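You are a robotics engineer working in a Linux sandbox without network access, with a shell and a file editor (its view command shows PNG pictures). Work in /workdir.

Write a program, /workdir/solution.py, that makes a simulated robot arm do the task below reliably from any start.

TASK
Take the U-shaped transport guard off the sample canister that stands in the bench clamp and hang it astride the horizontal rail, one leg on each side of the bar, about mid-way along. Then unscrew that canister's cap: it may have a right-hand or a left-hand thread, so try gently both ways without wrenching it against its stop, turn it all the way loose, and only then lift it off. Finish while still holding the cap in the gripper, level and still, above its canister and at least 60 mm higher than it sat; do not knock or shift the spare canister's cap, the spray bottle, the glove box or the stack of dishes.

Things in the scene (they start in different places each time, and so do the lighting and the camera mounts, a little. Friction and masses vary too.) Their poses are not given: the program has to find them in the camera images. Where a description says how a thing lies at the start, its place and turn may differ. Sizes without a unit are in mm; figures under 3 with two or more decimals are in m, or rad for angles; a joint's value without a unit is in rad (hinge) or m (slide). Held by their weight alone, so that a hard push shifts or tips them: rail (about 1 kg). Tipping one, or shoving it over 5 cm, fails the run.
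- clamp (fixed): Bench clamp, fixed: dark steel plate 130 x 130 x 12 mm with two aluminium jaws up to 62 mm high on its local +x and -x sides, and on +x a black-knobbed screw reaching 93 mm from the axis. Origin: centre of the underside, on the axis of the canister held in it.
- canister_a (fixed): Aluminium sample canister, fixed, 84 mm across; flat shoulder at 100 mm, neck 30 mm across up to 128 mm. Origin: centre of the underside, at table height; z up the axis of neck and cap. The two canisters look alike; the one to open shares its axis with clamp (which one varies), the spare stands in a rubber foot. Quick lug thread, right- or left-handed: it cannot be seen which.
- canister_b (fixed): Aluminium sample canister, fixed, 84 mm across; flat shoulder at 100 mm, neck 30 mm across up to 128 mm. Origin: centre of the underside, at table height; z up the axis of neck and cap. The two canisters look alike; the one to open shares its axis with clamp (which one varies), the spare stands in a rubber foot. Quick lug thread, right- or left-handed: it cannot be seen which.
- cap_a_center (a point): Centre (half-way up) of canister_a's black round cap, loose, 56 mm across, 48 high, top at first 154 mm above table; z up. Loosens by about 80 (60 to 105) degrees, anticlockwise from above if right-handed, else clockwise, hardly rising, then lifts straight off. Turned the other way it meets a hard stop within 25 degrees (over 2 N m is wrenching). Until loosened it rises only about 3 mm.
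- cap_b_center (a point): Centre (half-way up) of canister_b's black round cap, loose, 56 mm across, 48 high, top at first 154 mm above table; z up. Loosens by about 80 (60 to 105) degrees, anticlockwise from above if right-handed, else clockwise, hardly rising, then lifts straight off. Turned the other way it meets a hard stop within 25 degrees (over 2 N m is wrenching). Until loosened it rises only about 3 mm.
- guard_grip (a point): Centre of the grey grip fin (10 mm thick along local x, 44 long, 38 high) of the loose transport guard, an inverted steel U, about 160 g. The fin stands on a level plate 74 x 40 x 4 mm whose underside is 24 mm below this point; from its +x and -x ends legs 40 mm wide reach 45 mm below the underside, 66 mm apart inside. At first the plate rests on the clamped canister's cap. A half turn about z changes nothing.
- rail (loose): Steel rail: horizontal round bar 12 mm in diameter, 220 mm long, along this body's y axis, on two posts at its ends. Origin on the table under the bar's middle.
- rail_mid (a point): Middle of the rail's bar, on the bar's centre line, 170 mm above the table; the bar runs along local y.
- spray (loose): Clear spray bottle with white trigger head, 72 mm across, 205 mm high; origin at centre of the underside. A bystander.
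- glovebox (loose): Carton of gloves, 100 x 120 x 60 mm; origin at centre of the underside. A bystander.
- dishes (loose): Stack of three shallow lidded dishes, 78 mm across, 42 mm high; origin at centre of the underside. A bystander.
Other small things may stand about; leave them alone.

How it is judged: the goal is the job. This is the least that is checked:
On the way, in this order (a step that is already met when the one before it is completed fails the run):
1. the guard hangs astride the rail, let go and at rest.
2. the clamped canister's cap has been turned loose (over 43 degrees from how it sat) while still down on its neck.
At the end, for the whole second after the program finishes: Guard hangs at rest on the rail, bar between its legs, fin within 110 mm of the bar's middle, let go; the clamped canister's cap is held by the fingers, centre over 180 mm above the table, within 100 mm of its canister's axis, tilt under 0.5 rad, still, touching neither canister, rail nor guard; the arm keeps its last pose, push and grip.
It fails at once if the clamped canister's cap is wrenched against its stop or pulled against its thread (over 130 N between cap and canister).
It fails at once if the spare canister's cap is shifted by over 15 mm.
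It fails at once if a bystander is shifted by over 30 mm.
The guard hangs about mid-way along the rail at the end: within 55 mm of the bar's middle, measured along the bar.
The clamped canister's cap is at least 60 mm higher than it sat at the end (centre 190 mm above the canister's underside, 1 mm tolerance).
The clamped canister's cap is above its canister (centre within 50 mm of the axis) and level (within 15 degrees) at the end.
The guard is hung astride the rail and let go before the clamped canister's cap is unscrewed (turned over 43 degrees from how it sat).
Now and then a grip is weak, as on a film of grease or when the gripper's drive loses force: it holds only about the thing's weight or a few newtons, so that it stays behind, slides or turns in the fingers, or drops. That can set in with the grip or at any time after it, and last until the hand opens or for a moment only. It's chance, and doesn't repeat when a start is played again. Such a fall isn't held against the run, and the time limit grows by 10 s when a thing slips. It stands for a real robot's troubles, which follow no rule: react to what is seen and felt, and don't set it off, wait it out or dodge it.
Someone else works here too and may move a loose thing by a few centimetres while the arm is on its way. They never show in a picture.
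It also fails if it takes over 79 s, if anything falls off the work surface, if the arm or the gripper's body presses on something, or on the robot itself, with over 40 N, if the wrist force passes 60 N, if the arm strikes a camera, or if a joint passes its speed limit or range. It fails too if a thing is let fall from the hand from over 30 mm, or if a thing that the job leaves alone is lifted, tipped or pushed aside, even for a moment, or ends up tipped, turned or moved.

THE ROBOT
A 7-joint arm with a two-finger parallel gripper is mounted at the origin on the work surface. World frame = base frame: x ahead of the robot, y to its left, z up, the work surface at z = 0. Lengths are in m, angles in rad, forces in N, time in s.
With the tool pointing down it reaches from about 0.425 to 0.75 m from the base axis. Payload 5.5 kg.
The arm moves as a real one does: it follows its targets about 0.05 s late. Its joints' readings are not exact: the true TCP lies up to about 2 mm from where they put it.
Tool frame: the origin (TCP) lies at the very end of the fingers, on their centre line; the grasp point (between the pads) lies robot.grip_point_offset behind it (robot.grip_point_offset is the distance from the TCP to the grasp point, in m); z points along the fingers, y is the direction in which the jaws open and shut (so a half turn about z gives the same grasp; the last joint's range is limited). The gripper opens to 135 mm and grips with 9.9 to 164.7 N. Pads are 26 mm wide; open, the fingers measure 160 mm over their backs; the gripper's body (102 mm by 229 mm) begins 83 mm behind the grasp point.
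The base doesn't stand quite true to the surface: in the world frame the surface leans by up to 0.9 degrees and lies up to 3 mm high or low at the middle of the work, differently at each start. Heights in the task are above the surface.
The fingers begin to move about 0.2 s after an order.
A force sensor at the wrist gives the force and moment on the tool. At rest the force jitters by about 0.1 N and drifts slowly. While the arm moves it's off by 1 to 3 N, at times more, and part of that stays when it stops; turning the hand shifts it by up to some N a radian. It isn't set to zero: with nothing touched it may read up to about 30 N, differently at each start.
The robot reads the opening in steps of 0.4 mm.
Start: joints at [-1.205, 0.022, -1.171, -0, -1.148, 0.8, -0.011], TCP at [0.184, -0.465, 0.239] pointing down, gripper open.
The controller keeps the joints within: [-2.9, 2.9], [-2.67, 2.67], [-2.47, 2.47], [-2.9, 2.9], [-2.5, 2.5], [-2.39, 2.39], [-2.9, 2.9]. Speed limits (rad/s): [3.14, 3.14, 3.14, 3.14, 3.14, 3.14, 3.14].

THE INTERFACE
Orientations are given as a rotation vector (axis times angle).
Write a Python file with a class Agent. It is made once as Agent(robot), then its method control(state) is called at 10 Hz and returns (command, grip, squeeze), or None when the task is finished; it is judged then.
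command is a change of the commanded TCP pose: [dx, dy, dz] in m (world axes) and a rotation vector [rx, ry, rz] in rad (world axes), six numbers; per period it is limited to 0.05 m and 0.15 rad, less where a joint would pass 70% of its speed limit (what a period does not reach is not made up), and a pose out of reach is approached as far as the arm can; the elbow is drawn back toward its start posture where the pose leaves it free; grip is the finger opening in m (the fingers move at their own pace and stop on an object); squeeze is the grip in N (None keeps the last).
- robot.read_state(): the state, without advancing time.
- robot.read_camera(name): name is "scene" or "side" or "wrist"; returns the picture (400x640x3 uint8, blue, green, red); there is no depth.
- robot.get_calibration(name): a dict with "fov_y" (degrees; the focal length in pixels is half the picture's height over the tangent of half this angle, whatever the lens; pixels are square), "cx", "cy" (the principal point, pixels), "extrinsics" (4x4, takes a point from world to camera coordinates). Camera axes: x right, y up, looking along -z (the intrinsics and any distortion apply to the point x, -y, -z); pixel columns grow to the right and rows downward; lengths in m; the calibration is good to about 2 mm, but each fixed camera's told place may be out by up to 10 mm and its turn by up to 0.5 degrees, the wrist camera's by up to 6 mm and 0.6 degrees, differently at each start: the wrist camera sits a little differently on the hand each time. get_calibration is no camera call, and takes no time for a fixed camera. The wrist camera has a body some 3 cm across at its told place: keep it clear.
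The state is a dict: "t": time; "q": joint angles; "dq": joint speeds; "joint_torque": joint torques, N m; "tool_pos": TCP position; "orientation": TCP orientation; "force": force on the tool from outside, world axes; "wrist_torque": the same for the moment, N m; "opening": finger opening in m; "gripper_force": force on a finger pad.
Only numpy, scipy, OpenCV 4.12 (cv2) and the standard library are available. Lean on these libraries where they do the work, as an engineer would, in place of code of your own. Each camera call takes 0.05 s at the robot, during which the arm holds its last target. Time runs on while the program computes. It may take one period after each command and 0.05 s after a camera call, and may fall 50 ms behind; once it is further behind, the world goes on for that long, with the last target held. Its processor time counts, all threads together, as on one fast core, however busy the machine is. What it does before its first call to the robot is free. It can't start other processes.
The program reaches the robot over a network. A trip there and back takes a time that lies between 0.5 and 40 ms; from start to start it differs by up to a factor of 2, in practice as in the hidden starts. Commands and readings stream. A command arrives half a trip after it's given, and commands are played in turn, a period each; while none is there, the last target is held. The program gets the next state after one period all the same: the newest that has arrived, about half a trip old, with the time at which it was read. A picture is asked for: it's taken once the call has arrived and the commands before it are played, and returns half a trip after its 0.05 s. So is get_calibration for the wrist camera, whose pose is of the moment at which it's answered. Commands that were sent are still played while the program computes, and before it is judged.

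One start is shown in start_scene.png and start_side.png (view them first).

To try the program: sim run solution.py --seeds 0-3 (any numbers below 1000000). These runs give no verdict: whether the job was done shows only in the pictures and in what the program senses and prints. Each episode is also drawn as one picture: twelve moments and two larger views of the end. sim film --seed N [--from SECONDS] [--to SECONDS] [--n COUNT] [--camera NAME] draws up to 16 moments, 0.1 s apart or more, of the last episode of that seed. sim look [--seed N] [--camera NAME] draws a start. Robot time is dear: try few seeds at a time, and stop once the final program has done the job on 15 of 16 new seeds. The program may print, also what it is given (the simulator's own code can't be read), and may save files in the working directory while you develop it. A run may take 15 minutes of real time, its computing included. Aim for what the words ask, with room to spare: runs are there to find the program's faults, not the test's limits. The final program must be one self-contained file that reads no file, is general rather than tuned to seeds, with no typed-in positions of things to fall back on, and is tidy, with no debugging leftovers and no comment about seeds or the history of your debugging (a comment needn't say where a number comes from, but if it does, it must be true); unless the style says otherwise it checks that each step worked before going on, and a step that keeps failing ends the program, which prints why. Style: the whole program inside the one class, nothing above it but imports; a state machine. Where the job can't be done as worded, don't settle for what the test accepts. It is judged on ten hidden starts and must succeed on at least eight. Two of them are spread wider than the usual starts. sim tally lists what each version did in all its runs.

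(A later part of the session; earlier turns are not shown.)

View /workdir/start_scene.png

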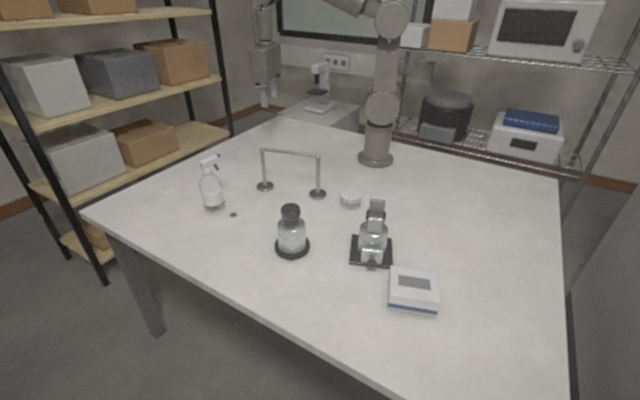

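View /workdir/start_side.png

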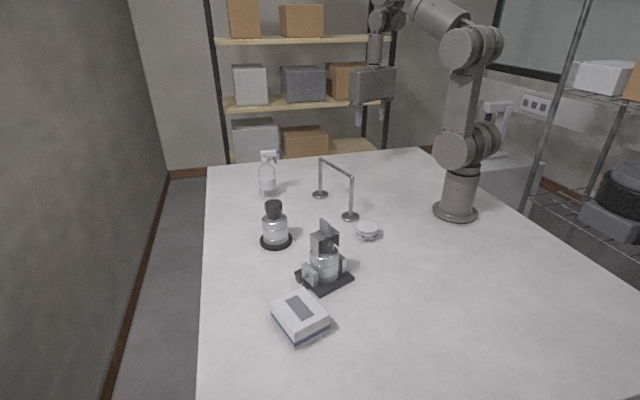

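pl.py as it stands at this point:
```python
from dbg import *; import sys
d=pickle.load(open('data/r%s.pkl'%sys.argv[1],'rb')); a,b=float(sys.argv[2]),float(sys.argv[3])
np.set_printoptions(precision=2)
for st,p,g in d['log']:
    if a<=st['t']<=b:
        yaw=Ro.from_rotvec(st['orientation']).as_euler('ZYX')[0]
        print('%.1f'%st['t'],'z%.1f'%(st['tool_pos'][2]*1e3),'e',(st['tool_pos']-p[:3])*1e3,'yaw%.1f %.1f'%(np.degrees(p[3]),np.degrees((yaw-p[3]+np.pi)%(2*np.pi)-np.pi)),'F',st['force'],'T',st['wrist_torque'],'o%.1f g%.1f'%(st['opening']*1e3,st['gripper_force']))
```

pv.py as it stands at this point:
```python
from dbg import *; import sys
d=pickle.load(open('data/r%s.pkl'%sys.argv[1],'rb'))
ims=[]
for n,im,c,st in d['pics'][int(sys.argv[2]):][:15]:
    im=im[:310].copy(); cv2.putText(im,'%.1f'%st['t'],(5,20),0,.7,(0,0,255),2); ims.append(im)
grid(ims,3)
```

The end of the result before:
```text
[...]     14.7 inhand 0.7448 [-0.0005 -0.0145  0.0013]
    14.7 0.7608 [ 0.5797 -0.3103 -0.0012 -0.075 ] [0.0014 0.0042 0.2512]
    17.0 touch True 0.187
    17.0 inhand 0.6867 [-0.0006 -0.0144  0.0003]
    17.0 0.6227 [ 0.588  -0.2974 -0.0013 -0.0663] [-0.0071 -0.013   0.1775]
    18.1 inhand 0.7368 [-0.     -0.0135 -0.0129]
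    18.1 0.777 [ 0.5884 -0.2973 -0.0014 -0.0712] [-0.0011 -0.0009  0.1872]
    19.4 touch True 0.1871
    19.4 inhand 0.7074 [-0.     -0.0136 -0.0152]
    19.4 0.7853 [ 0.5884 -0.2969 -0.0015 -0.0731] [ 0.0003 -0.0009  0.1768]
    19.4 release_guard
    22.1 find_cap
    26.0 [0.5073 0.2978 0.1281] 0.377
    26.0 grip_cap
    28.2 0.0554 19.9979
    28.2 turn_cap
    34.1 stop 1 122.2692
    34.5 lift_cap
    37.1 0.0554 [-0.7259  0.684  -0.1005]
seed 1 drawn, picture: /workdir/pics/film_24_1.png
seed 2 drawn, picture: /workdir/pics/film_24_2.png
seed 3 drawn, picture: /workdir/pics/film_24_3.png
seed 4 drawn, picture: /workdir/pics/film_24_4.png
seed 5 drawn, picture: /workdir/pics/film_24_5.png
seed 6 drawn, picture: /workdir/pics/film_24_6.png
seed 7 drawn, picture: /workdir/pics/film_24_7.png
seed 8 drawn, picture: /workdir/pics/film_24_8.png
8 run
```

```bash
cd /workdir; python3 pl.py 16583 26.5 40; echo; python3 pl.py 39115 24 31; python3 pv.py 39115 8
```

View /workdir/m.png

```text
26.6 z116.7 e [ 0.42 -0.55 -0.21] yaw156.0 0.0 F [ 2.78 -9.63  1.61] T [-0.53 -0.29  0.01] o55.4 g20.0
26.6 z116.7 e [ 0.07 -0.39 -0.24] yaw156.0 0.0 F [ 2.83 -9.98  7.1 ] T [-0.63 -0.41 -0.  ] o55.4 g20.0
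26.8 z116.6 e [ 0.08 -0.39 -0.69] yaw157.2 -1.3 F [ 1.63 -9.33 11.77] T [-0.46 -0.09  0.  ] o55.4 g20.0
26.9 z116.6 e [ 0.07 -0.39 -1.15] yaw158.5 -2.1 F [ 2.29 -9.52 12.66] T [-0.54 -0.2  -0.04] o55.4 g20.0
26.9 z116.7 e [-0.07 -0.32 -1.28] yaw159.7 -2.1 F [ 2.94 -9.8   5.7 ] T [-0.62 -0.37 -0.03] o55.4 g20.0
27.1 z116.7 e [-0.34 -0.2  -1.32] yaw161.0 -2.1 F [  3.08 -10.22   2.86] T [-0.6  -0.33 -0.03] o55.4 g20.0
27.1 z116.7 e [-0.62 -0.07 -1.29] yaw162.3 -2.0 F [ 2.57 -9.59 -0.85] T [-0.56 -0.19 -0.02] o55.4 g20.0
27.2 z116.9 e [-0.92  0.07 -1.14] yaw163.5 -2.0 F [ 0.98 -9.61 -2.39] T [-0.53 -0.03 -0.05] o55.4 g20.0
27.4 z117.1 e [-0.68 -0.04 -0.89] yaw164.8 -2.0 F [ 1.54 -9.37 -2.43] T [-0.54 -0.06 -0.06] o55.4 g20.0
27.4 z117.7 e [-0.37 -0.18 -0.36] yaw166.1 -2.0 F [ 1.82 -9.38 -2.4 ] T [-0.53 -0.07 -0.06] o55.4 g20.0
27.6 z118.1 e [-0.2  -0.26  0.02] yaw167.3 -2.0 F [ 1.57 -9.5  -2.21] T [-0.53 -0.06 -0.07] o55.4 g20.0
27.6 z118.3 e [-0.14 -0.29  0.26] yaw168.6 -2.0 F [ 1.47 -9.73 -1.93] T [-0.54 -0.06 -0.09] o55.4 g20.0
27.8 z118.4 e [-0.15 -0.28  0.41] yaw169.8 -2.0 F [ 1.6  -9.68 -2.32] T [-0.53 -0.05 -0.1 ] o55.4 g20.0
27.9 z118.5 e [-0.18 -0.27  0.51] yaw171.1 -2.0 F [ 1.51 -9.82 -2.73] T [-0.53 -0.05 -0.1 ] o55.4 g20.0
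27.9 z118.6 e [-0.21 -0.25  0.59] yaw172.4 -2.0 F [ 1.78 -9.49 -2.42] T [-0.53 -0.05 -0.1 ] o55.4 g20.0
28.1 z118.7 e [-0.26 -0.23  0.65] yaw173.6 -2.0 F [ 1.27 -9.35 -2.01] T [-0.54 -0.04 -0.12] o55.4 g20.0
28.1 z118.7 e [-0.28 -0.56  0.69] yaw174.9 -2.0 F [ 1.92 -7.99 -2.62] T [-0.09 -0.17 -0.12] o55.4 g20.0
28.2 z118.8 e [ 0.15 -0.76  0.74] yaw176.1 -2.0 F [ 3.02 -7.51 -2.92] T [-0.04 -0.34 -0.12] o55.4 g20.0
28.4 z118.9 e [ 0.24 -0.8   0.84] yaw177.4 -2.0 F [ 3.19 -7.54 -2.71] T [-0.01 -0.4  -0.14] o55.4 g20.0
28.4 z118.9 e [ 0.24 -0.79  0.83] yaw178.7 -2.0 F [ 3.49 -7.48 -1.56] T [ 0.05 -0.47 -0.16] o55.4 g20.0
28.6 z118.4 e [ 0.02 -0.68  0.34] yaw179.9 -2.0 F [ 3.16 -6.97 -1.98] T [ 0.12 -0.49 -0.17] o55.4 g20.0
28.6 z118.3 e [-0.09 -0.63  0.25] yaw181.2 -2.0 F [ 2.82 -6.82 -2.33] T [ 0.16 -0.48 -0.18] o55.4 g20.0
28.8 z118.3 e [-0.19 -0.59  0.24] yaw182.4 -2.0 F [ 2.84 -6.88 -2.14] T [ 0.14 -0.46 -0.18] o55.4 g20.0
28.9 z118.2 e [-0.29 -0.55  0.21] yaw183.7 -2.0 F [ 3.19 -7.32 -2.43] T [ 0.07 -0.41 -0.2 ] o55.4 g20.0
28.9 z118.2 e [-0.38 -0.51  0.2 ] yaw185.0 -2.0 F [ 2.64 -7.63 -2.72] T [ 0.05 -0.36 -0.21] o55.4 g20.0
29.1 z118.2 e [-0.45 -0.48  0.19] yaw188.4 -4.2 F [ 2.58 -7.54 -2.72] T [ 0.   -0.32 -0.22] o55.4 g20.0
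29.1 z118.4 e [-0.37 -0.51  0.39] yaw191.8 -5.5 F [ 2.24 -7.47 -2.73] T [ 0.06 -0.32 -0.22] o55.4 g20.0
29.2 z118.7 e [-0.19 -0.61  0.68] yaw195.3 -5.5 F [ 2.57 -7.23 -2.24] T [-0.04 -0.26 -0.23] o55.4 g20.0
29.4 z118.8 e [-0.19 -0.63  0.77] yaw198.7 -5.5 F [ 1.14 -9.02 -2.61] T [-0.39 -0.07 -0.27] o55.4 g20.0
29.4 z118.9 e [-0.13 -0.66  0.86] yaw202.1 -5.5 F [ 2.17 -8.93 -2.59] T [-0.34 -0.2  -0.27] o55.4 g20.0
29.6 z119.0 e [-0.09 -0.66  0.94] yaw205.6 -5.5 F [ 2.62 -8.6  -2.54] T [-0.26 -0.25 -0.3 ] o55.4 g20.0
29.6 z119.0 e [-0.1  -0.66  1.  ] yaw209.0 -5.5 F [ 2.13 -8.37 -2.69] T [-0.24 -0.21 -0.31] o55.4 g20.0
29.8 z119.1 e [-0.11 -0.65  1.05] yaw212.5 -5.5 F [ 1.59 -8.4  -2.62] T [-0.22 -0.19 -0.34] o55.4 g20.0
29.9 z119.1 e [-0.12 -0.65  1.12] yaw210.5 -0.1 F [ 1.85 -8.78 -2.21] T [-0.24 -0.17 -0.36] o55.4 g20.0
29.9 z119.2 e [-0.17 -0.63  1.14] yaw208.4 3.4 F [ 1.69 -8.52 -2.2 ] T [-0.23 -0.03 -0.31] o55.4 g20.0
30.1 z119.2 e [-0.28 -0.58  1.12] yaw206.4 3.4 F [ 1.92 -8.29 -2.12] T [-0.17 -0.05 -0.31] o55.4 g20.0
30.1 z119.1 e [-0.32 -0.56  1.11] yaw204.4 3.4 F [ 1.94 -8.26 -2.54] T [-0.17 -0.06 -0.32] o55.4 g20.0
30.2 z119.1 e [-0.35 -0.54  1.11] yaw203.2 2.7 F [ 2.03 -7.99 -2.36] T [-0.17 -0.07 -0.3 ] o55.4 g20.0
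30.4 z119.1 e [-0.11 -0.65  1.1 ] yaw201.9 2.2 F [ 2.01 -7.48 -2.46] T [-0.07 -0.11 -0.28] o55.4 g20.0
30.4 z119.1 e [ 0.26 -0.81  1.1 ] yaw200.7 2.1 F [ 2.18 -7.23 -2.06] T [ 0.02 -0.14 -0.27] o55.4 g20.0
30.6 z118.7 e [ 0.16 -0.77  0.66] yaw199.4 2.1 F [ 2.53 -7.74 -1.86] T [-0.09 -0.19 -0.27] o55.4 g20.0
30.6 z118.5 e [ 0.11 -0.74  0.45] yaw198.1 2.1 F [ 2.12 -7.56 -2.15] T [-0.07 -0.14 -0.27] o55.4 g20.0
30.8 z118.5 e [ 0.1  -0.75  0.44] yaw196.9 2.0 F [ 2.27 -7.74 -2.45] T [-0.09 -0.13 -0.27] o55.4 g20.0
30.9 z118.5 e [ 0.1  -0.75  0.45] yaw195.6 2.0 F [ 2.01 -8.27 -2.41] T [-0.19 -0.12 -0.27] o55.4 g20.0
30.9 z118.5 e [ 0.1  -0.76  0.45] yaw194.4 2.0 F [ 1.94 -8.58 -2.89] T [-0.26 -0.1  -0.26] o55.4 g20.0
31.1 z118.5 e [ 0.1  -0.76  0.45] yaw193.1 2.0 F [ 1.9  -8.3  -2.48] T [-0.23 -0.06 -0.24] o55.4 g20.0
31.1 z118.4 e [-0.18 -0.64  0.39] yaw191.8 2.0 F [ 1.65 -8.8  -1.99] T [-0.38 -0.06 -0.25] o55.4 g20.0
31.2 z118.4 e [-0.29 -0.59  0.38] yaw190.6 2.0 F [ 1.28 -8.91 -2.15] T [-0.34 -0.02 -0.24] o55.4 g20.0
31.4 z118.4 e [-0.3  -0.57  0.37] yaw189.3 2.0 F [ 1.62 -8.22 -1.98] T [-0.16 -0.02 -0.23] o55.4 g20.0
31.4 z118.4 e [-0.3  -0.56  0.37] yaw188.1 2.0 F [ 1.66 -7.68 -2.44] T [-0.01 -0.02 -0.22] o55.4 g20.0
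31.6 z118.4 e [-0.3  -0.55  0.37] yaw186.8 2.0 F [ 1.3  -7.51 -2.28] T [ 0.13 -0.03 -0.21] o55.4 g20.0
31.6 z118.4 e [-0.31 -0.54  0.37] yaw185.5 2.0 F [ 1.6 -7.1 -2.7] T [ 0.24 -0.04 -0.21] o55.4 g20.0
31.8 z118.4 e [-0.3  -0.54  0.37] yaw184.3 2.0 F [ 1.82 -6.55 -2.55] T [ 0.33 -0.08 -0.19] o55.4 g20.0
31.9 z118.4 e [-0.08 -0.51  0.36] yaw183.0 2.0 F [ 1.23 -8.61 -2.22] T [-0.29 -0.   -0.2 ] o55.4 g20.0
31.9 z118.4 e [ 0.56 -0.73  0.36] yaw181.7 2.0 F [ 1.92 -7.73 -2.68] T [-0.04 -0.03 -0.19] o55.4 g20.0
32.0 z118.4 e [ 0.55 -0.74  0.35] yaw180.5 2.0 F [ 1.47 -8.1  -2.26] T [-0.09 -0.01 -0.19] o55.4 g20.0
32.1 z118.4 e [ 0.56 -0.75  0.36] yaw177.1 4.1 F [ 1.39 -8.47 -2.16] T [-0.16 -0.   -0.18] o55.4 g20.0
32.2 z118.4 e [ 0.56 -0.75  0.36] yaw173.6 5.5 F [ 1.95 -8.22 -2.47] T [-0.21 -0.03 -0.16] o55.4 g20.0
32.4 z118.4 e [ 0.57 -0.78  0.37] yaw170.2 5.5 F [ 1.72 -9.31 -2.56] T [-0.5  -0.05 -0.15] o55.4 g20.0
32.5 z118.4 e [ 0.55 -0.74  0.35] yaw166.7 5.5 F [ 1.31 -7.34 -2.2 ] T [-0.06  0.03 -0.11] o55.4 g20.0
32.5 z118.4 e [ 0.54 -0.74  0.35] yaw163.3 5.5 F [ 1.45 -5.78 -2.  ] T [ 0.41 -0.01 -0.07] o55.4 g20.0
32.6 z118.4 e [ 0.54 -0.78  0.35] yaw159.9 5.5 F [ 1.63 -4.97 -2.51] T [ 0.68 -0.06 -0.04] o55.4 g20.0
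32.8 z118.4 e [ 0.54 -0.84  0.35] yaw156.4 5.5 F [ 1.8  -5.45 -2.94] T [ 0.6  -0.08 -0.04] o55.4 g20.0
32.9 z118.4 e [ 0.55 -0.86  0.35] yaw153.0 5.5 F [ 1.98 -6.2  -3.22] T [ 0.34 -0.08  0.  ] o55.4 g20.0
33.0 z118.4 e [ 0.55 -0.88  0.36] yaw149.5 5.5 F [ 1.52 -7.15 -2.71] T [0.06 0.01 0.02] o55.4 g20.0
33.0 z118.3 e [ 0.01 -0.67  0.26] yaw146.1 5.5 F [-1.18 -8.25 -2.16] T [-0.2   0.66  0.12] o55.4 g20.0
33.1 z118.3 e [ 0.03 -0.68  0.25] yaw148.1 0.2 F [  3.06 -11.4   -4.01] T [-0.83 -0.41  0.97] o55.4 g20.0
33.2 z118.3 e [ 0.04 -0.67  0.28] yaw150.1 -3.4 F [ 3.54 -9.31 -1.06] T [-0.58 -0.51  0.57] o55.4 g20.0
33.4 z118.3 e [ 0.05 -0.68  0.27] yaw152.1 -3.5 F [ 3.42 -9.72 -2.41] T [-0.62 -0.62  0.08] o55.4 g20.0
33.5 z118.3 e [-0.   -0.65  0.25] yaw154.1 -3.5 F [ 2.05 -9.06 -2.51] T [-0.36 -0.26  0.03] o55.4 g20.0
33.5 z118.3 e [ 0.   -0.64  0.26] yaw154.1 -1.5 F [ 1.94 -8.84 -2.47] T [-0.26 -0.24  0.  ] o55.4 g20.0
33.6 z118.3 e [ 0.   -0.64 -0.75] yaw154.1 -0.3 F [ 2.26 -8.43 -2.48] T [-0.2  -0.28 -0.  ] o55.4 g40.0
33.8 z118.3 e [-0.   -0.64 -1.75] yaw154.1 -0.2 F [ 2.25 -8.45 -2.32] T [-0.21 -0.29  0.  ] o55.4 g40.0
33.9 z118.4 e [ 0.12 -0.69 -2.58] yaw154.1 -0.2 F [ 1.87 -7.95 -2.89] T [-0.12 -0.17  0.02] o55.4 g40.0
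34.0 z119.3 e [ 0.84 -1.01 -2.69] yaw154.1 -0.1 F [  1.55  -6.98 -11.85] T [0.13 0.01 0.01] o55.4 g40.0
34.0 z119.5 e [ 0.76 -0.97  1.44] yaw154.1 -0.1 F [  4.61  -8.77 -27.96] T [-0.28 -0.81 -0.03] o55.4 g40.1
34.1 z119.5 e [ 0.73 -0.96  1.49] yaw154.1 -0.1 F [  5.42  -9.02 -32.03] T [-0.37 -1.02 -0.04] o55.4 g40.1
34.2 z119.5 e [ 0.73 -0.96  1.48] yaw154.1 -0.1 F [  5.52  -8.98 -32.  ] T [-0.37 -1.02 -0.06] o55.4 g40.1
34.4 z119.5 e [ 0.73 -0.96  1.48] yaw154.1 -0.1 F [  5.47  -8.92 -31.98] T [-0.36 -1.02 -0.06] o55.4 g40.1
34.5 z119.5 e [ 0.73 -0.96  1.49] yaw154.1 -0.1 F [  5.42  -9.01 -32.05] T [-0.37 -1.02 -0.06] o55.4 g40.1
34.5 z119.5 e [ 0.73 -0.96  1.48] yaw154.1 -0.1 F [  5.41  -8.95 -32.02] T [-0.36 -1.02 -0.07] o55.4 g40.1
34.6 z119.8 e [ 0.91 -1.09  1.8 ] yaw154.1 -0.1 F [ 2.32 -9.86 -0.67] T [-0.57 -0.16 -0.01] o64.8 g0.0
34.8 z119.7 e [ 0.79 -1.03  1.66] yaw154.1 -0.1 F [ 0.68 -8.86 -3.54] T [-0.46  0.03 -0.  ] o83.3 g0.0
34.9 z119.7 e [ 0.84 -0.87  2.82] yaw156.0 -1.9 F [ 1.21 -9.97 -1.98] T [-0.57 -0.01  0.  ] o89.3 g0.0
35.0 z119.0 e [ 0.43 -0.23  2.12] yaw156.0 -1.1 F [ 1.74 -9.48 -2.  ] T [-0.52 -0.07 -0.01] o89.7 g0.0
35.0 z117.9 e [-0.45  0.32  0.98] yaw156.0 0.0 F [ 1.3  -9.24 -1.84] T [-0.52 -0.06 -0.  ] o90.1 g0.0
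35.1 z117.6 e [-0.63  0.49  0.68] yaw156.0 0.0 F [ 0.88 -8.97 -1.79] T [-0.49 -0.   -0.01] o90.1 g0.0
35.2 z117.5 e [-0.21  0.33  0.62] yaw156.0 0.0 F [ 1.66 -9.44 -1.89] T [-0.52 -0.08 -0.01] o90.1 g0.0
35.4 z117.4 e [-0.26  0.35  0.52] yaw156.0 0.0 F [ 1.5  -9.38 -1.88] T [-0.53 -0.07 -0.02] o90.1 g0.0
35.5 z117.4 e [-0.27  0.36  0.47] yaw156.0 0.0 F [ 1.57 -9.38 -1.74] T [-0.52 -0.07 -0.01] o90.1 g0.0
35.5 z117.4 e [-0.28  0.36  0.44] yaw156.0 0.0 F [ 1.54 -9.56 -1.88] T [-0.52 -0.06 -0.01] o80.3 g0.0
35.6 z117.3 e [-0.27  0.36  0.44] yaw156.0 0.0 F [ 1.52 -9.52 -1.98] T [-0.53 -0.06 -0.01] o61.5 g0.0
35.8 z117.3 e [-0.27  0.35  0.43] yaw156.0 0.0 F [ 1.44 -9.39 -1.84] T [-0.5  -0.06 -0.01] o55.4 g20.0
35.9 z117.3 e [-0.28  0.36  0.43] yaw156.0 0.0 F [ 1.61 -9.4  -1.77] T [-0.51 -0.06 -0.01] o55.4 g20.0
36.0 z117.3 e [-0.27  0.36  0.43] yaw157.2 -1.2 F [ 1.46 -9.45 -1.8 ] T [-0.5  -0.05 -0.01] o55.4 g20.0
36.0 z117.3 e [-0.27  0.36  0.43] yaw158.5 -2.0 F [ 1.76 -9.31 -1.8 ] T [-0.52 -0.11 -0.02] o55.4 g20.0
36.1 z117.3 e [-0.27  0.35  0.43] yaw159.7 -2.0 F [ 2.03 -9.16 -1.82] T [-0.52 -0.12 -0.01] o55.4 g20.0
36.2 z117.3 e [-0.27  0.35  0.43] yaw161.0 -2.0 F [ 2.03 -9.38 -1.45] T [-0.51 -0.12 -0.02] o55.4 g20.0
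36.4 z117.4 e [-0.53 -0.2   0.45] yaw162.3 -2.0 F [ 1.68 -9.58 -1.88] T [-0.49 -0.12 -0.03] o55.4 g20.0
36.5 z117.4 e [-0.54 -0.24  0.45] yaw163.5 -2.0 F [ 2.69 -8.08 -1.75] T [-0.16 -0.29 -0.05] o55.4 g20.0
36.5 z117.4 e [-0.55 -0.24  0.45] yaw164.8 -2.0 F [ 2.49 -8.51 -2.  ] T [-0.19 -0.27 -0.07] o55.4 g20.0
36.6 z117.4 e [-0.55 -0.24  0.45] yaw166.1 -2.0 F [ 2.31 -8.53 -2.11] T [-0.22 -0.25 -0.06] o55.4 g20.0
36.8 z117.4 e [-0.27 -0.36  0.45] yaw167.3 -2.0 F [ 1.35 -7.6  -1.34] T [ 0.02 -0.04 -0.06] o55.4 g20.0
36.9 z117.4 e [ 0.06 -0.48  0.45] yaw168.6 -2.0 F [ 2.66 -6.89 -1.82] T [ 0.26 -0.35 -0.11] o55.4 g20.0
37.0 z117.4 e [ 0.07 -0.5   0.45] yaw169.8 -2.0 F [ 2.24 -7.41 -1.75] T [ 0.11 -0.28 -0.11] o55.4 g20.0
37.0 z117.4 e [ 0.07 -0.51  0.45] yaw171.1 -2.0 F [ 2.13 -8.2  -1.55] T [-0.07 -0.23 -0.11] o55.4 g20.0
37.1 z117.4 e [ 0.07 -0.53  0.46] yaw172.4 -2.0 F [ 2.   -8.58 -1.99] T [-0.23 -0.18 -0.11] o55.4 g20.0
37.2 z117.4 e [ 0.06 -0.54  0.45] yaw173.6 -2.0 F [ 1.65 -9.43 -1.11] T [-0.44 -0.12 -0.13] o55.4 g20.0
37.4 z117.4 e [ 0.06 -0.54  0.46] yaw174.9 -2.0 F [ 1.39 -9.36 -0.95] T [-0.54 -0.09 -0.14] o55.4 g20.0
37.5 z117.4 e [ 0.07 -0.54  0.46] yaw176.1 -2.0 F [ 1.39 -9.78 -1.03] T [-0.56 -0.09 -0.15] o55.4 g20.0
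37.5 z117.4 e [ 0.07 -0.54  0.46] yaw177.4 -2.0 F [  2.03 -10.42  -0.99] T [-0.59 -0.13 -0.15] o55.4 g20.0
37.6 z117.4 e [ 0.07 -0.55  0.46] yaw178.7 -2.0 F [ 1.85 -9.77 -1.1 ] T [-0.56 -0.11 -0.16] o55.4 g20.0
37.8 z117.4 e [ 0.07 -0.55  0.46] yaw179.9 -2.0 F [ 1.98 -9.97 -0.72] T [-0.57 -0.14 -0.16] o55.4 g20.0
37.9 z117.4 e [ 0.07 -0.55  0.46] yaw183.4 -4.2 F [ 1.94 -9.77 -0.89] T [-0.55 -0.13 -0.16] o55.4 g20.0
38.0 z117.4 e [ 0.07 -0.55  0.46] yaw186.8 -5.5 F [ 1.87 -9.37 -0.3 ] T [-0.55 -0.14 -0.18] o55.4 g20.0
38.0 z117.4 e [ 0.08 -0.55  0.46] yaw190.2 -5.5 F [ 1.74 -9.43 -0.45] T [-0.55 -0.14 -0.2 ] o55.4 g20.0
38.1 z117.4 e [ 0.08 -0.55  0.46] yaw193.7 -5.5 F [ 1.65 -9.91 -0.2 ] T [-0.56 -0.14 -0.22] o55.4 g20.0
38.2 z117.4 e [ 0.08 -0.55  0.47] yaw197.1 -5.5 F [  1.67 -10.13   0.31] T [-0.6  -0.11 -0.26] o55.4 g20.0
38.4 z117.4 e [ 0.08 -0.55  0.47] yaw200.5 -5.5 F [  2.63 -10.21  -0.21] T [-0.59 -0.15 -0.27] o55.4 g20.0
38.5 z117.4 e [ 0.09 -0.55  0.47] yaw204.0 -5.5 F [  2.28 -10.55   0.15] T [-0.63 -0.15 -0.3 ] o55.4 g20.0
38.5 z117.4 e [ 0.09 -0.55  0.47] yaw207.4 -5.5 F [  1.49 -10.36   0.36] T [-0.62 -0.14 -0.32] o55.4 g20.0
38.6 z117.4 e [ 0.09 -0.55  0.47] yaw210.9 -5.5 F [  2.22 -10.36   0.21] T [-0.62 -0.14 -0.33] o55.4 g20.0
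38.8 z117.4 e [ 0.09 -0.55  0.47] yaw214.3 -5.5 F [  1.84 -10.24   0.39] T [-0.62 -0.16 -0.34] o55.4 g20.0
38.9 z117.4 e [ 0.09 -0.55  0.47] yaw217.7 -5.5 F [  1.72 -10.26   0.36] T [-0.65 -0.17 -0.36] o55.4 g20.0
39.0 z117.4 e [ 0.09 -0.56  0.48] yaw221.2 -5.5 F [ 1.97 -9.84  0.66] T [-0.62 -0.16 -0.36] o55.4 g20.0
39.0 z117.4 e [ 0.09 -0.56  0.48] yaw219.2 -0.0 F [ 2.09 -9.96  0.9 ] T [-0.64 -0.17 -0.38] o55.4 g20.0
39.1 z117.4 e [ 0.06 -0.54  0.45] yaw217.2 3.5 F [  1.12 -10.05   1.73] T [-0.55  0.05 -0.35] o55.4 g20.0
39.2 z117.4 e [ 0.06 -0.54  0.42] yaw215.2 3.5 F [ 0.96 -9.83  1.7 ] T [-0.52  0.09 -0.36] o55.4 g20.0
39.4 z117.4 e [ 0.06 -0.54  0.42] yaw213.1 3.5 F [ 0.79 -9.41  1.3 ] T [-0.51  0.11 -0.35] o55.4 g20.0
39.5 z117.4 e [ 0.06 -0.54  0.41] yaw213.1 1.5 F [ 0.84 -9.88  1.24] T [-0.5   0.09 -0.33] o55.4 g20.0
39.5 z117.4 e [ 0.06 -0.54 -0.59] yaw213.1 0.2 F [ 1.18 -9.65  1.65] T [-0.5   0.1  -0.34] o55.4 g40.0
39.6 z117.4 e [ 0.06 -0.54 -1.59] yaw213.1 0.1 F [ 1.15 -9.61  1.56] T [-0.5   0.11 -0.35] o55.4 g40.0
39.8 z117.4 e [ 0.06 -0.54 -2.59] yaw213.1 0.1 F [ 0.95 -9.63  1.53] T [-0.49  0.1  -0.34] o55.4 g40.0
39.9 z117.5 e [ 0.2  -0.6  -3.45] yaw213.1 0.1 F [ 1.83 -9.96 -2.93] T [-0.62 -0.05 -0.35] o55.4 g40.0
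40.0 z118.9 e [ 0.77 -0.86 -3.09] yaw213.1 0.1 F [ 0.35 -8.9  -2.64] T [-0.34  0.23 -0.35] o55.4 g40.0

24.0 z124.3 e [1.01 0.02 1.16] yaw196.1 0.0 F [-5.64  9.7   4.22] T [0.29 0.31 0.3 ] o55.4 g20.0
24.1 z124.3 e [1.14 0.06 1.17] yaw196.1 0.0 F [-5.14  9.74  2.42] T [0.3  0.22 0.3 ] o55.4 g20.0
24.2 z124.3 e [1.28 0.1  1.19] yaw197.4 -1.2 F [-4.92  9.82  0.81] T [0.3  0.15 0.3 ] o55.4 g20.0
24.3 z124.3 e [1.41 0.13 1.05] yaw198.7 -2.1 F [-4.75  9.69  7.14] T [0.32 0.16 0.28] o55.4 g20.0
24.4 z124.2 e [1.68 0.21 0.68] yaw199.9 -2.1 F [-5.43  9.52 12.46] T [0.34 0.26 0.27] o55.4 g20.0
24.5 z124.2 e [1.78 0.23 0.66] yaw201.2 -2.1 F [-3.72 10.11  2.21] T [ 0.32 -0.01  0.28] o55.4 g20.0
24.6 z124.1 e [1.68 0.21 0.57] yaw202.4 -2.1 F [-4.87 10.61  1.32] T [0.36 0.14 0.27] o55.8 g3.5
24.7 z124.1 e [1.68 0.22 0.57] yaw203.7 -2.0 F [-5.54 10.53  1.45] T [0.43 0.21 0.28] o55.8 g3.4
24.8 z124.1 e [ 0.72 -0.05  0.57] yaw205.0 -2.0 F [-5.3  10.06  1.55] T [0.36 0.16 0.26] o55.8 g3.4
24.9 z124.1 e [ 0.36 -0.15  0.56] yaw206.2 -2.0 F [-4.71 10.06  1.45] T [0.42 0.19 0.25] o55.8 g3.4
25.0 z124.1 e [ 0.13 -0.21  0.57] yaw207.5 -2.0 F [-5.16 10.36  1.42] T [0.42 0.19 0.25] o55.8 g3.4
25.1 z124.1 e [-0.03 -0.26  0.56] yaw208.7 -2.0 F [-4.84 10.73  1.58] T [0.41 0.19 0.24] o55.8 g3.4
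25.2 z124.1 e [ 0.09 -0.23  0.6 ] yaw210.0 -2.0 F [-5.31 10.81  1.57] T [0.45 0.23 0.24] o55.8 g3.4
25.3 z124.2 e [ 0.33 -0.16  0.65] yaw211.3 -2.0 F [-4.96 10.46  1.81] T [0.42 0.2  0.22] o55.8 g3.4
25.4 z124.2 e [ 0.24 -0.18  0.65] yaw212.5 -2.0 F [-4.89 10.93  1.52] T [0.42 0.2  0.21] o55.8 g3.4
25.5 z124.2 e [ 0.17 -0.2   0.64] yaw213.8 -2.0 F [-4.49 10.39  0.86] T [0.41 0.2  0.2 ] o55.8 g3.4
25.6 z124.2 e [ 0.15 -0.42  0.64] yaw215.0 -2.0 F [-5.27 10.46  0.78] T [0.42 0.23 0.19] o55.8 g3.4
25.7 z124.2 e [ 0.14 -0.57  0.64] yaw216.3 -2.0 F [-5.31 10.6   1.09] T [0.43 0.23 0.2 ] o55.8 g3.4
25.8 z124.1 e [ 0.09 -0.6   0.56] yaw217.6 -2.0 F [-4.89  9.99  1.74] T [0.37 0.25 0.18] o55.8 g3.4
25.9 z123.8 e [ 0.13 -0.6   0.27] yaw218.8 -2.0 F [-5.14 10.18  0.88] T [0.39 0.22 0.18] o55.8 g3.4
26.0 z123.8 e [ 0.05 -0.62  0.25] yaw220.1 -2.0 F [-5.45 10.37  1.37] T [0.41 0.23 0.18] o55.8 g3.4
26.1 z123.8 e [ 0.01 -0.62  0.25] yaw221.3 -2.0 F [-5.29 10.22  1.11] T [0.37 0.22 0.16] o55.8 g3.4
26.2 z123.8 e [-0.03 -0.64  0.25] yaw222.6 -2.0 F [-4.92 10.33  1.15] T [0.38 0.22 0.15] o55.8 g3.4
26.3 z123.8 e [-0.08 -0.65  0.25] yaw223.9 -2.0 F [-5.07 10.21  1.08] T [0.38 0.22 0.15] o55.8 g3.4
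26.4 z123.8 e [-0.12 -0.66  0.25] yaw225.1 -2.0 F [-5.05 10.29  1.02] T [0.37 0.21 0.14] o55.8 g3.4
26.5 z123.8 e [-0.14 -0.67  0.25] yaw228.6 -4.2 F [-5.    9.95  1.3 ] T [0.33 0.19 0.13] o55.8 g3.4
26.6 z123.8 e [-0.17 -0.68  0.25] yaw232.0 -5.5 F [-4.74 10.23  1.45] T [0.29 0.14 0.11] o55.8 g3.4
26.7 z123.8 e [-0.08 -0.66  0.27] yaw235.4 -5.5 F [-4.4  10.04  1.12] T [0.32 0.15 0.08] o55.8 g3.4
26.8 z123.8 e [ 0.18 -0.59  0.31] yaw238.9 -5.5 F [-5.32  9.86  1.6 ] T [0.3  0.18 0.08] o55.8 g3.4
26.9 z123.9 e [ 0.2  -0.59  0.32] yaw242.3 -5.5 F [-4.98  9.45  1.04] T [0.25 0.13 0.05] o55.8 g3.4
27.0 z123.9 e [ 0.23 -0.58  0.33] yaw245.8 -5.5 F [-4.84  9.24  1.42] T [0.25 0.12 0.04] o55.8 g3.4
27.1 z123.9 e [ 0.22 -0.58  0.33] yaw249.2 -5.5 F [-4.29  9.76  1.16] T [0.25 0.11 0.  ] o55.8 g3.4
27.2 z123.9 e [ 0.21 -0.58  0.34] yaw252.6 -5.5 F [-4.78  9.38  1.59] T [ 0.27  0.13 -0.03] o55.8 g3.4
27.3 z123.9 e [ 0.2  -0.59  0.35] yaw256.1 -5.5 F [-4.84  9.25  2.04] T [ 0.27  0.14 -0.04] o55.8 g3.4
27.4 z123.9 e [ 0.19 -0.59  0.35] yaw254.1 -0.1 F [-4.73  9.66  0.84] T [ 0.25  0.12 -0.06] o55.8 g3.4
27.5 z123.9 e [ 0.15 -0.6   0.36] yaw252.1 3.4 F [-4.73  9.79  1.01] T [ 0.26  0.17 -0.06] o55.8 g3.4
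27.6 z123.9 e [ 0.1  -0.61  0.36] yaw250.1 3.4 F [-4.46  9.54  1.21] T [ 0.26  0.17 -0.06] o55.8 g3.4
27.7 z123.9 e [ 0.1  -0.61  0.35] yaw248.0 3.4 F [-5.53  9.61  0.78] T [ 0.27  0.19 -0.03] o55.8 g3.4
27.8 z123.9 e [ 0.1  -0.61  0.36] yaw248.0 1.4 F [-5.46  9.66  1.04] T [ 0.27  0.19 -0.02] o55.8 g3.4
27.9 z123.9 e [ 0.1  -0.61 -0.65] yaw248.0 0.2 F [-4.92  9.46  1.03] T [ 0.27  0.18 -0.02] o55.8 g3.4
28.0 z123.9 e [ 0.1  -0.61 -1.65] yaw248.0 0.1 F [-4.95  9.47  1.02] T [ 0.26  0.18 -0.01] o55.8 g3.4
28.1 z123.9 e [-0.94 -0.89 -2.65] yaw248.0 0.1 F [-5.21  9.61  1.21] T [ 0.28  0.18 -0.01] o55.8 g3.4
28.2 z123.9 e [-1.44 -1.03 -3.64] yaw248.0 0.1 F [-4.08  9.5   1.26] T [ 0.28 -0.04 -0.02] o55.8 g3.4
28.3 z124.7 e [-1.51 -1.05 -3.84] yaw248.0 0.0 F [-4.64  9.74  0.98] T [ 0.29  0.19 -0.02] o55.8 g3.4
28.4 z126.5 e [-0.48 -0.77 -3.  ] yaw248.0 0.0 F [-4.74  9.9   0.7 ] T [ 0.27  0.16 -0.01] o55.8 g3.4
28.5 z128.2 e [ 0.47 -0.6  -2.29] yaw248.0 0.0 F [-4.88  9.39  0.77] T [ 0.25  0.16 -0.02] o55.8 g3.4
28.6 z129.7 e [ 1.11 -0.65 -3.88] yaw248.0 -0.0 F [-4.57  9.38  0.7 ] T [ 0.28  0.2  -0.02] o55.8 g3.4
28.7 z131.4 e [ 0.7  -0.8  -5.09] yaw248.0 -0.0 F [-5.08  9.5  -0.23] T [ 0.26  0.16 -0.01] o55.8 g3.4
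28.8 z134.5 e [ 0.41 -0.88 -5.04] yaw248.0 -0.0 F [-4.63  9.38  0.61] T [ 0.27  0.16 -0.01] o55.8 g3.4
28.9 z137.5 e [ 0.31 -0.91 -5.04] yaw248.0 -0.0 F [-5.33  9.99  0.44] T [0.27 0.16 0.  ] o55.8 g3.4
29.0 z140.4 e [ 0.19 -0.94 -5.09] yaw248.0 -0.0 F [-4.9   9.42  0.64] T [ 0.26  0.16 -0.01] o55.8 g3.4
29.1 z143.4 e [ 0.11 -0.96 -5.14] yaw248.0 -0.0 F [-5.02  9.23  0.53] T [ 0.25  0.16 -0.01] o55.8 g3.4
29.2 z146.4 e [ 0.06 -0.98 -5.17] yaw248.0 -0.0 F [-4.84  9.29  0.62] T [ 0.26  0.15 -0.01] o55.8 g3.4
29.3 z149.4 e [ 0.04 -0.99 -4.19] yaw248.0 -0.0 F [-4.97  9.8   0.61] T [ 0.28  0.16 -0.01] o55.8 g3.4
29.5 z151.9 e [ 0.21 -0.94 -6.96] yaw248.0 -0.0 F [-4.73  9.81  0.97] T [ 0.29  0.12 -0.02] o55.8 g3.4
29.6 z155.5 e [ -0.03  -1.   -10.89] yaw248.0 -0.0 F [-4.53  9.57  0.14] T [ 0.28  0.16 -0.03] o55.4 g3.2
29.7 z161.9 e [ -1.    -1.13 -13.09] yaw248.0 -0.0 F [-6.39  8.86  0.34] T [ 0.2   0.31 -0.01] o30.2 g0.0
29.8 z170.7 e [  0.75  -0.65 -13.01] yaw248.0 -0.0 F [-4.5   9.07  1.  ] T [ 0.29  0.14 -0.02] o4.1 g0.0
29.9 z179.9 e [  0.62  -0.69 -11.26] yaw248.0 -0.0 F [-5.46 10.26  1.29] T [0.28 0.2  0.  ] o0.4 g0.0
30.0 z188.8 e [ 0.67 -0.68 -7.67] yaw248.0 -0.0 F [-4.35  9.85  1.38] T [ 0.29  0.16 -0.03] o0.4 g0.0
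30.1 z196.2 e [ 0.75 -0.66 -2.33] yaw248.0 -0.0 F [-4.88  9.88  1.13] T [ 0.28  0.17 -0.01] o0.4 g0.0
30.2 z200.7 e [ 0.78 -0.65  2.16] yaw248.0 -0.0 F [-5.06  9.74  1.46] T [ 0.26  0.17 -0.01] o0.4 g0.0
30.3 z201.2 e [ 0.64 -0.69  2.7 ] yaw248.0 -0.0 F [-4.88  9.34  1.22] T [ 0.26  0.16 -0.01] o0.4 g0.0
30.4 z200.4 e [ 0.41 -0.75  1.88] yaw248.0 -0.0 F [-5.04  9.44  1.05] T [ 0.27  0.17 -0.02] o0.4 g0.0
```

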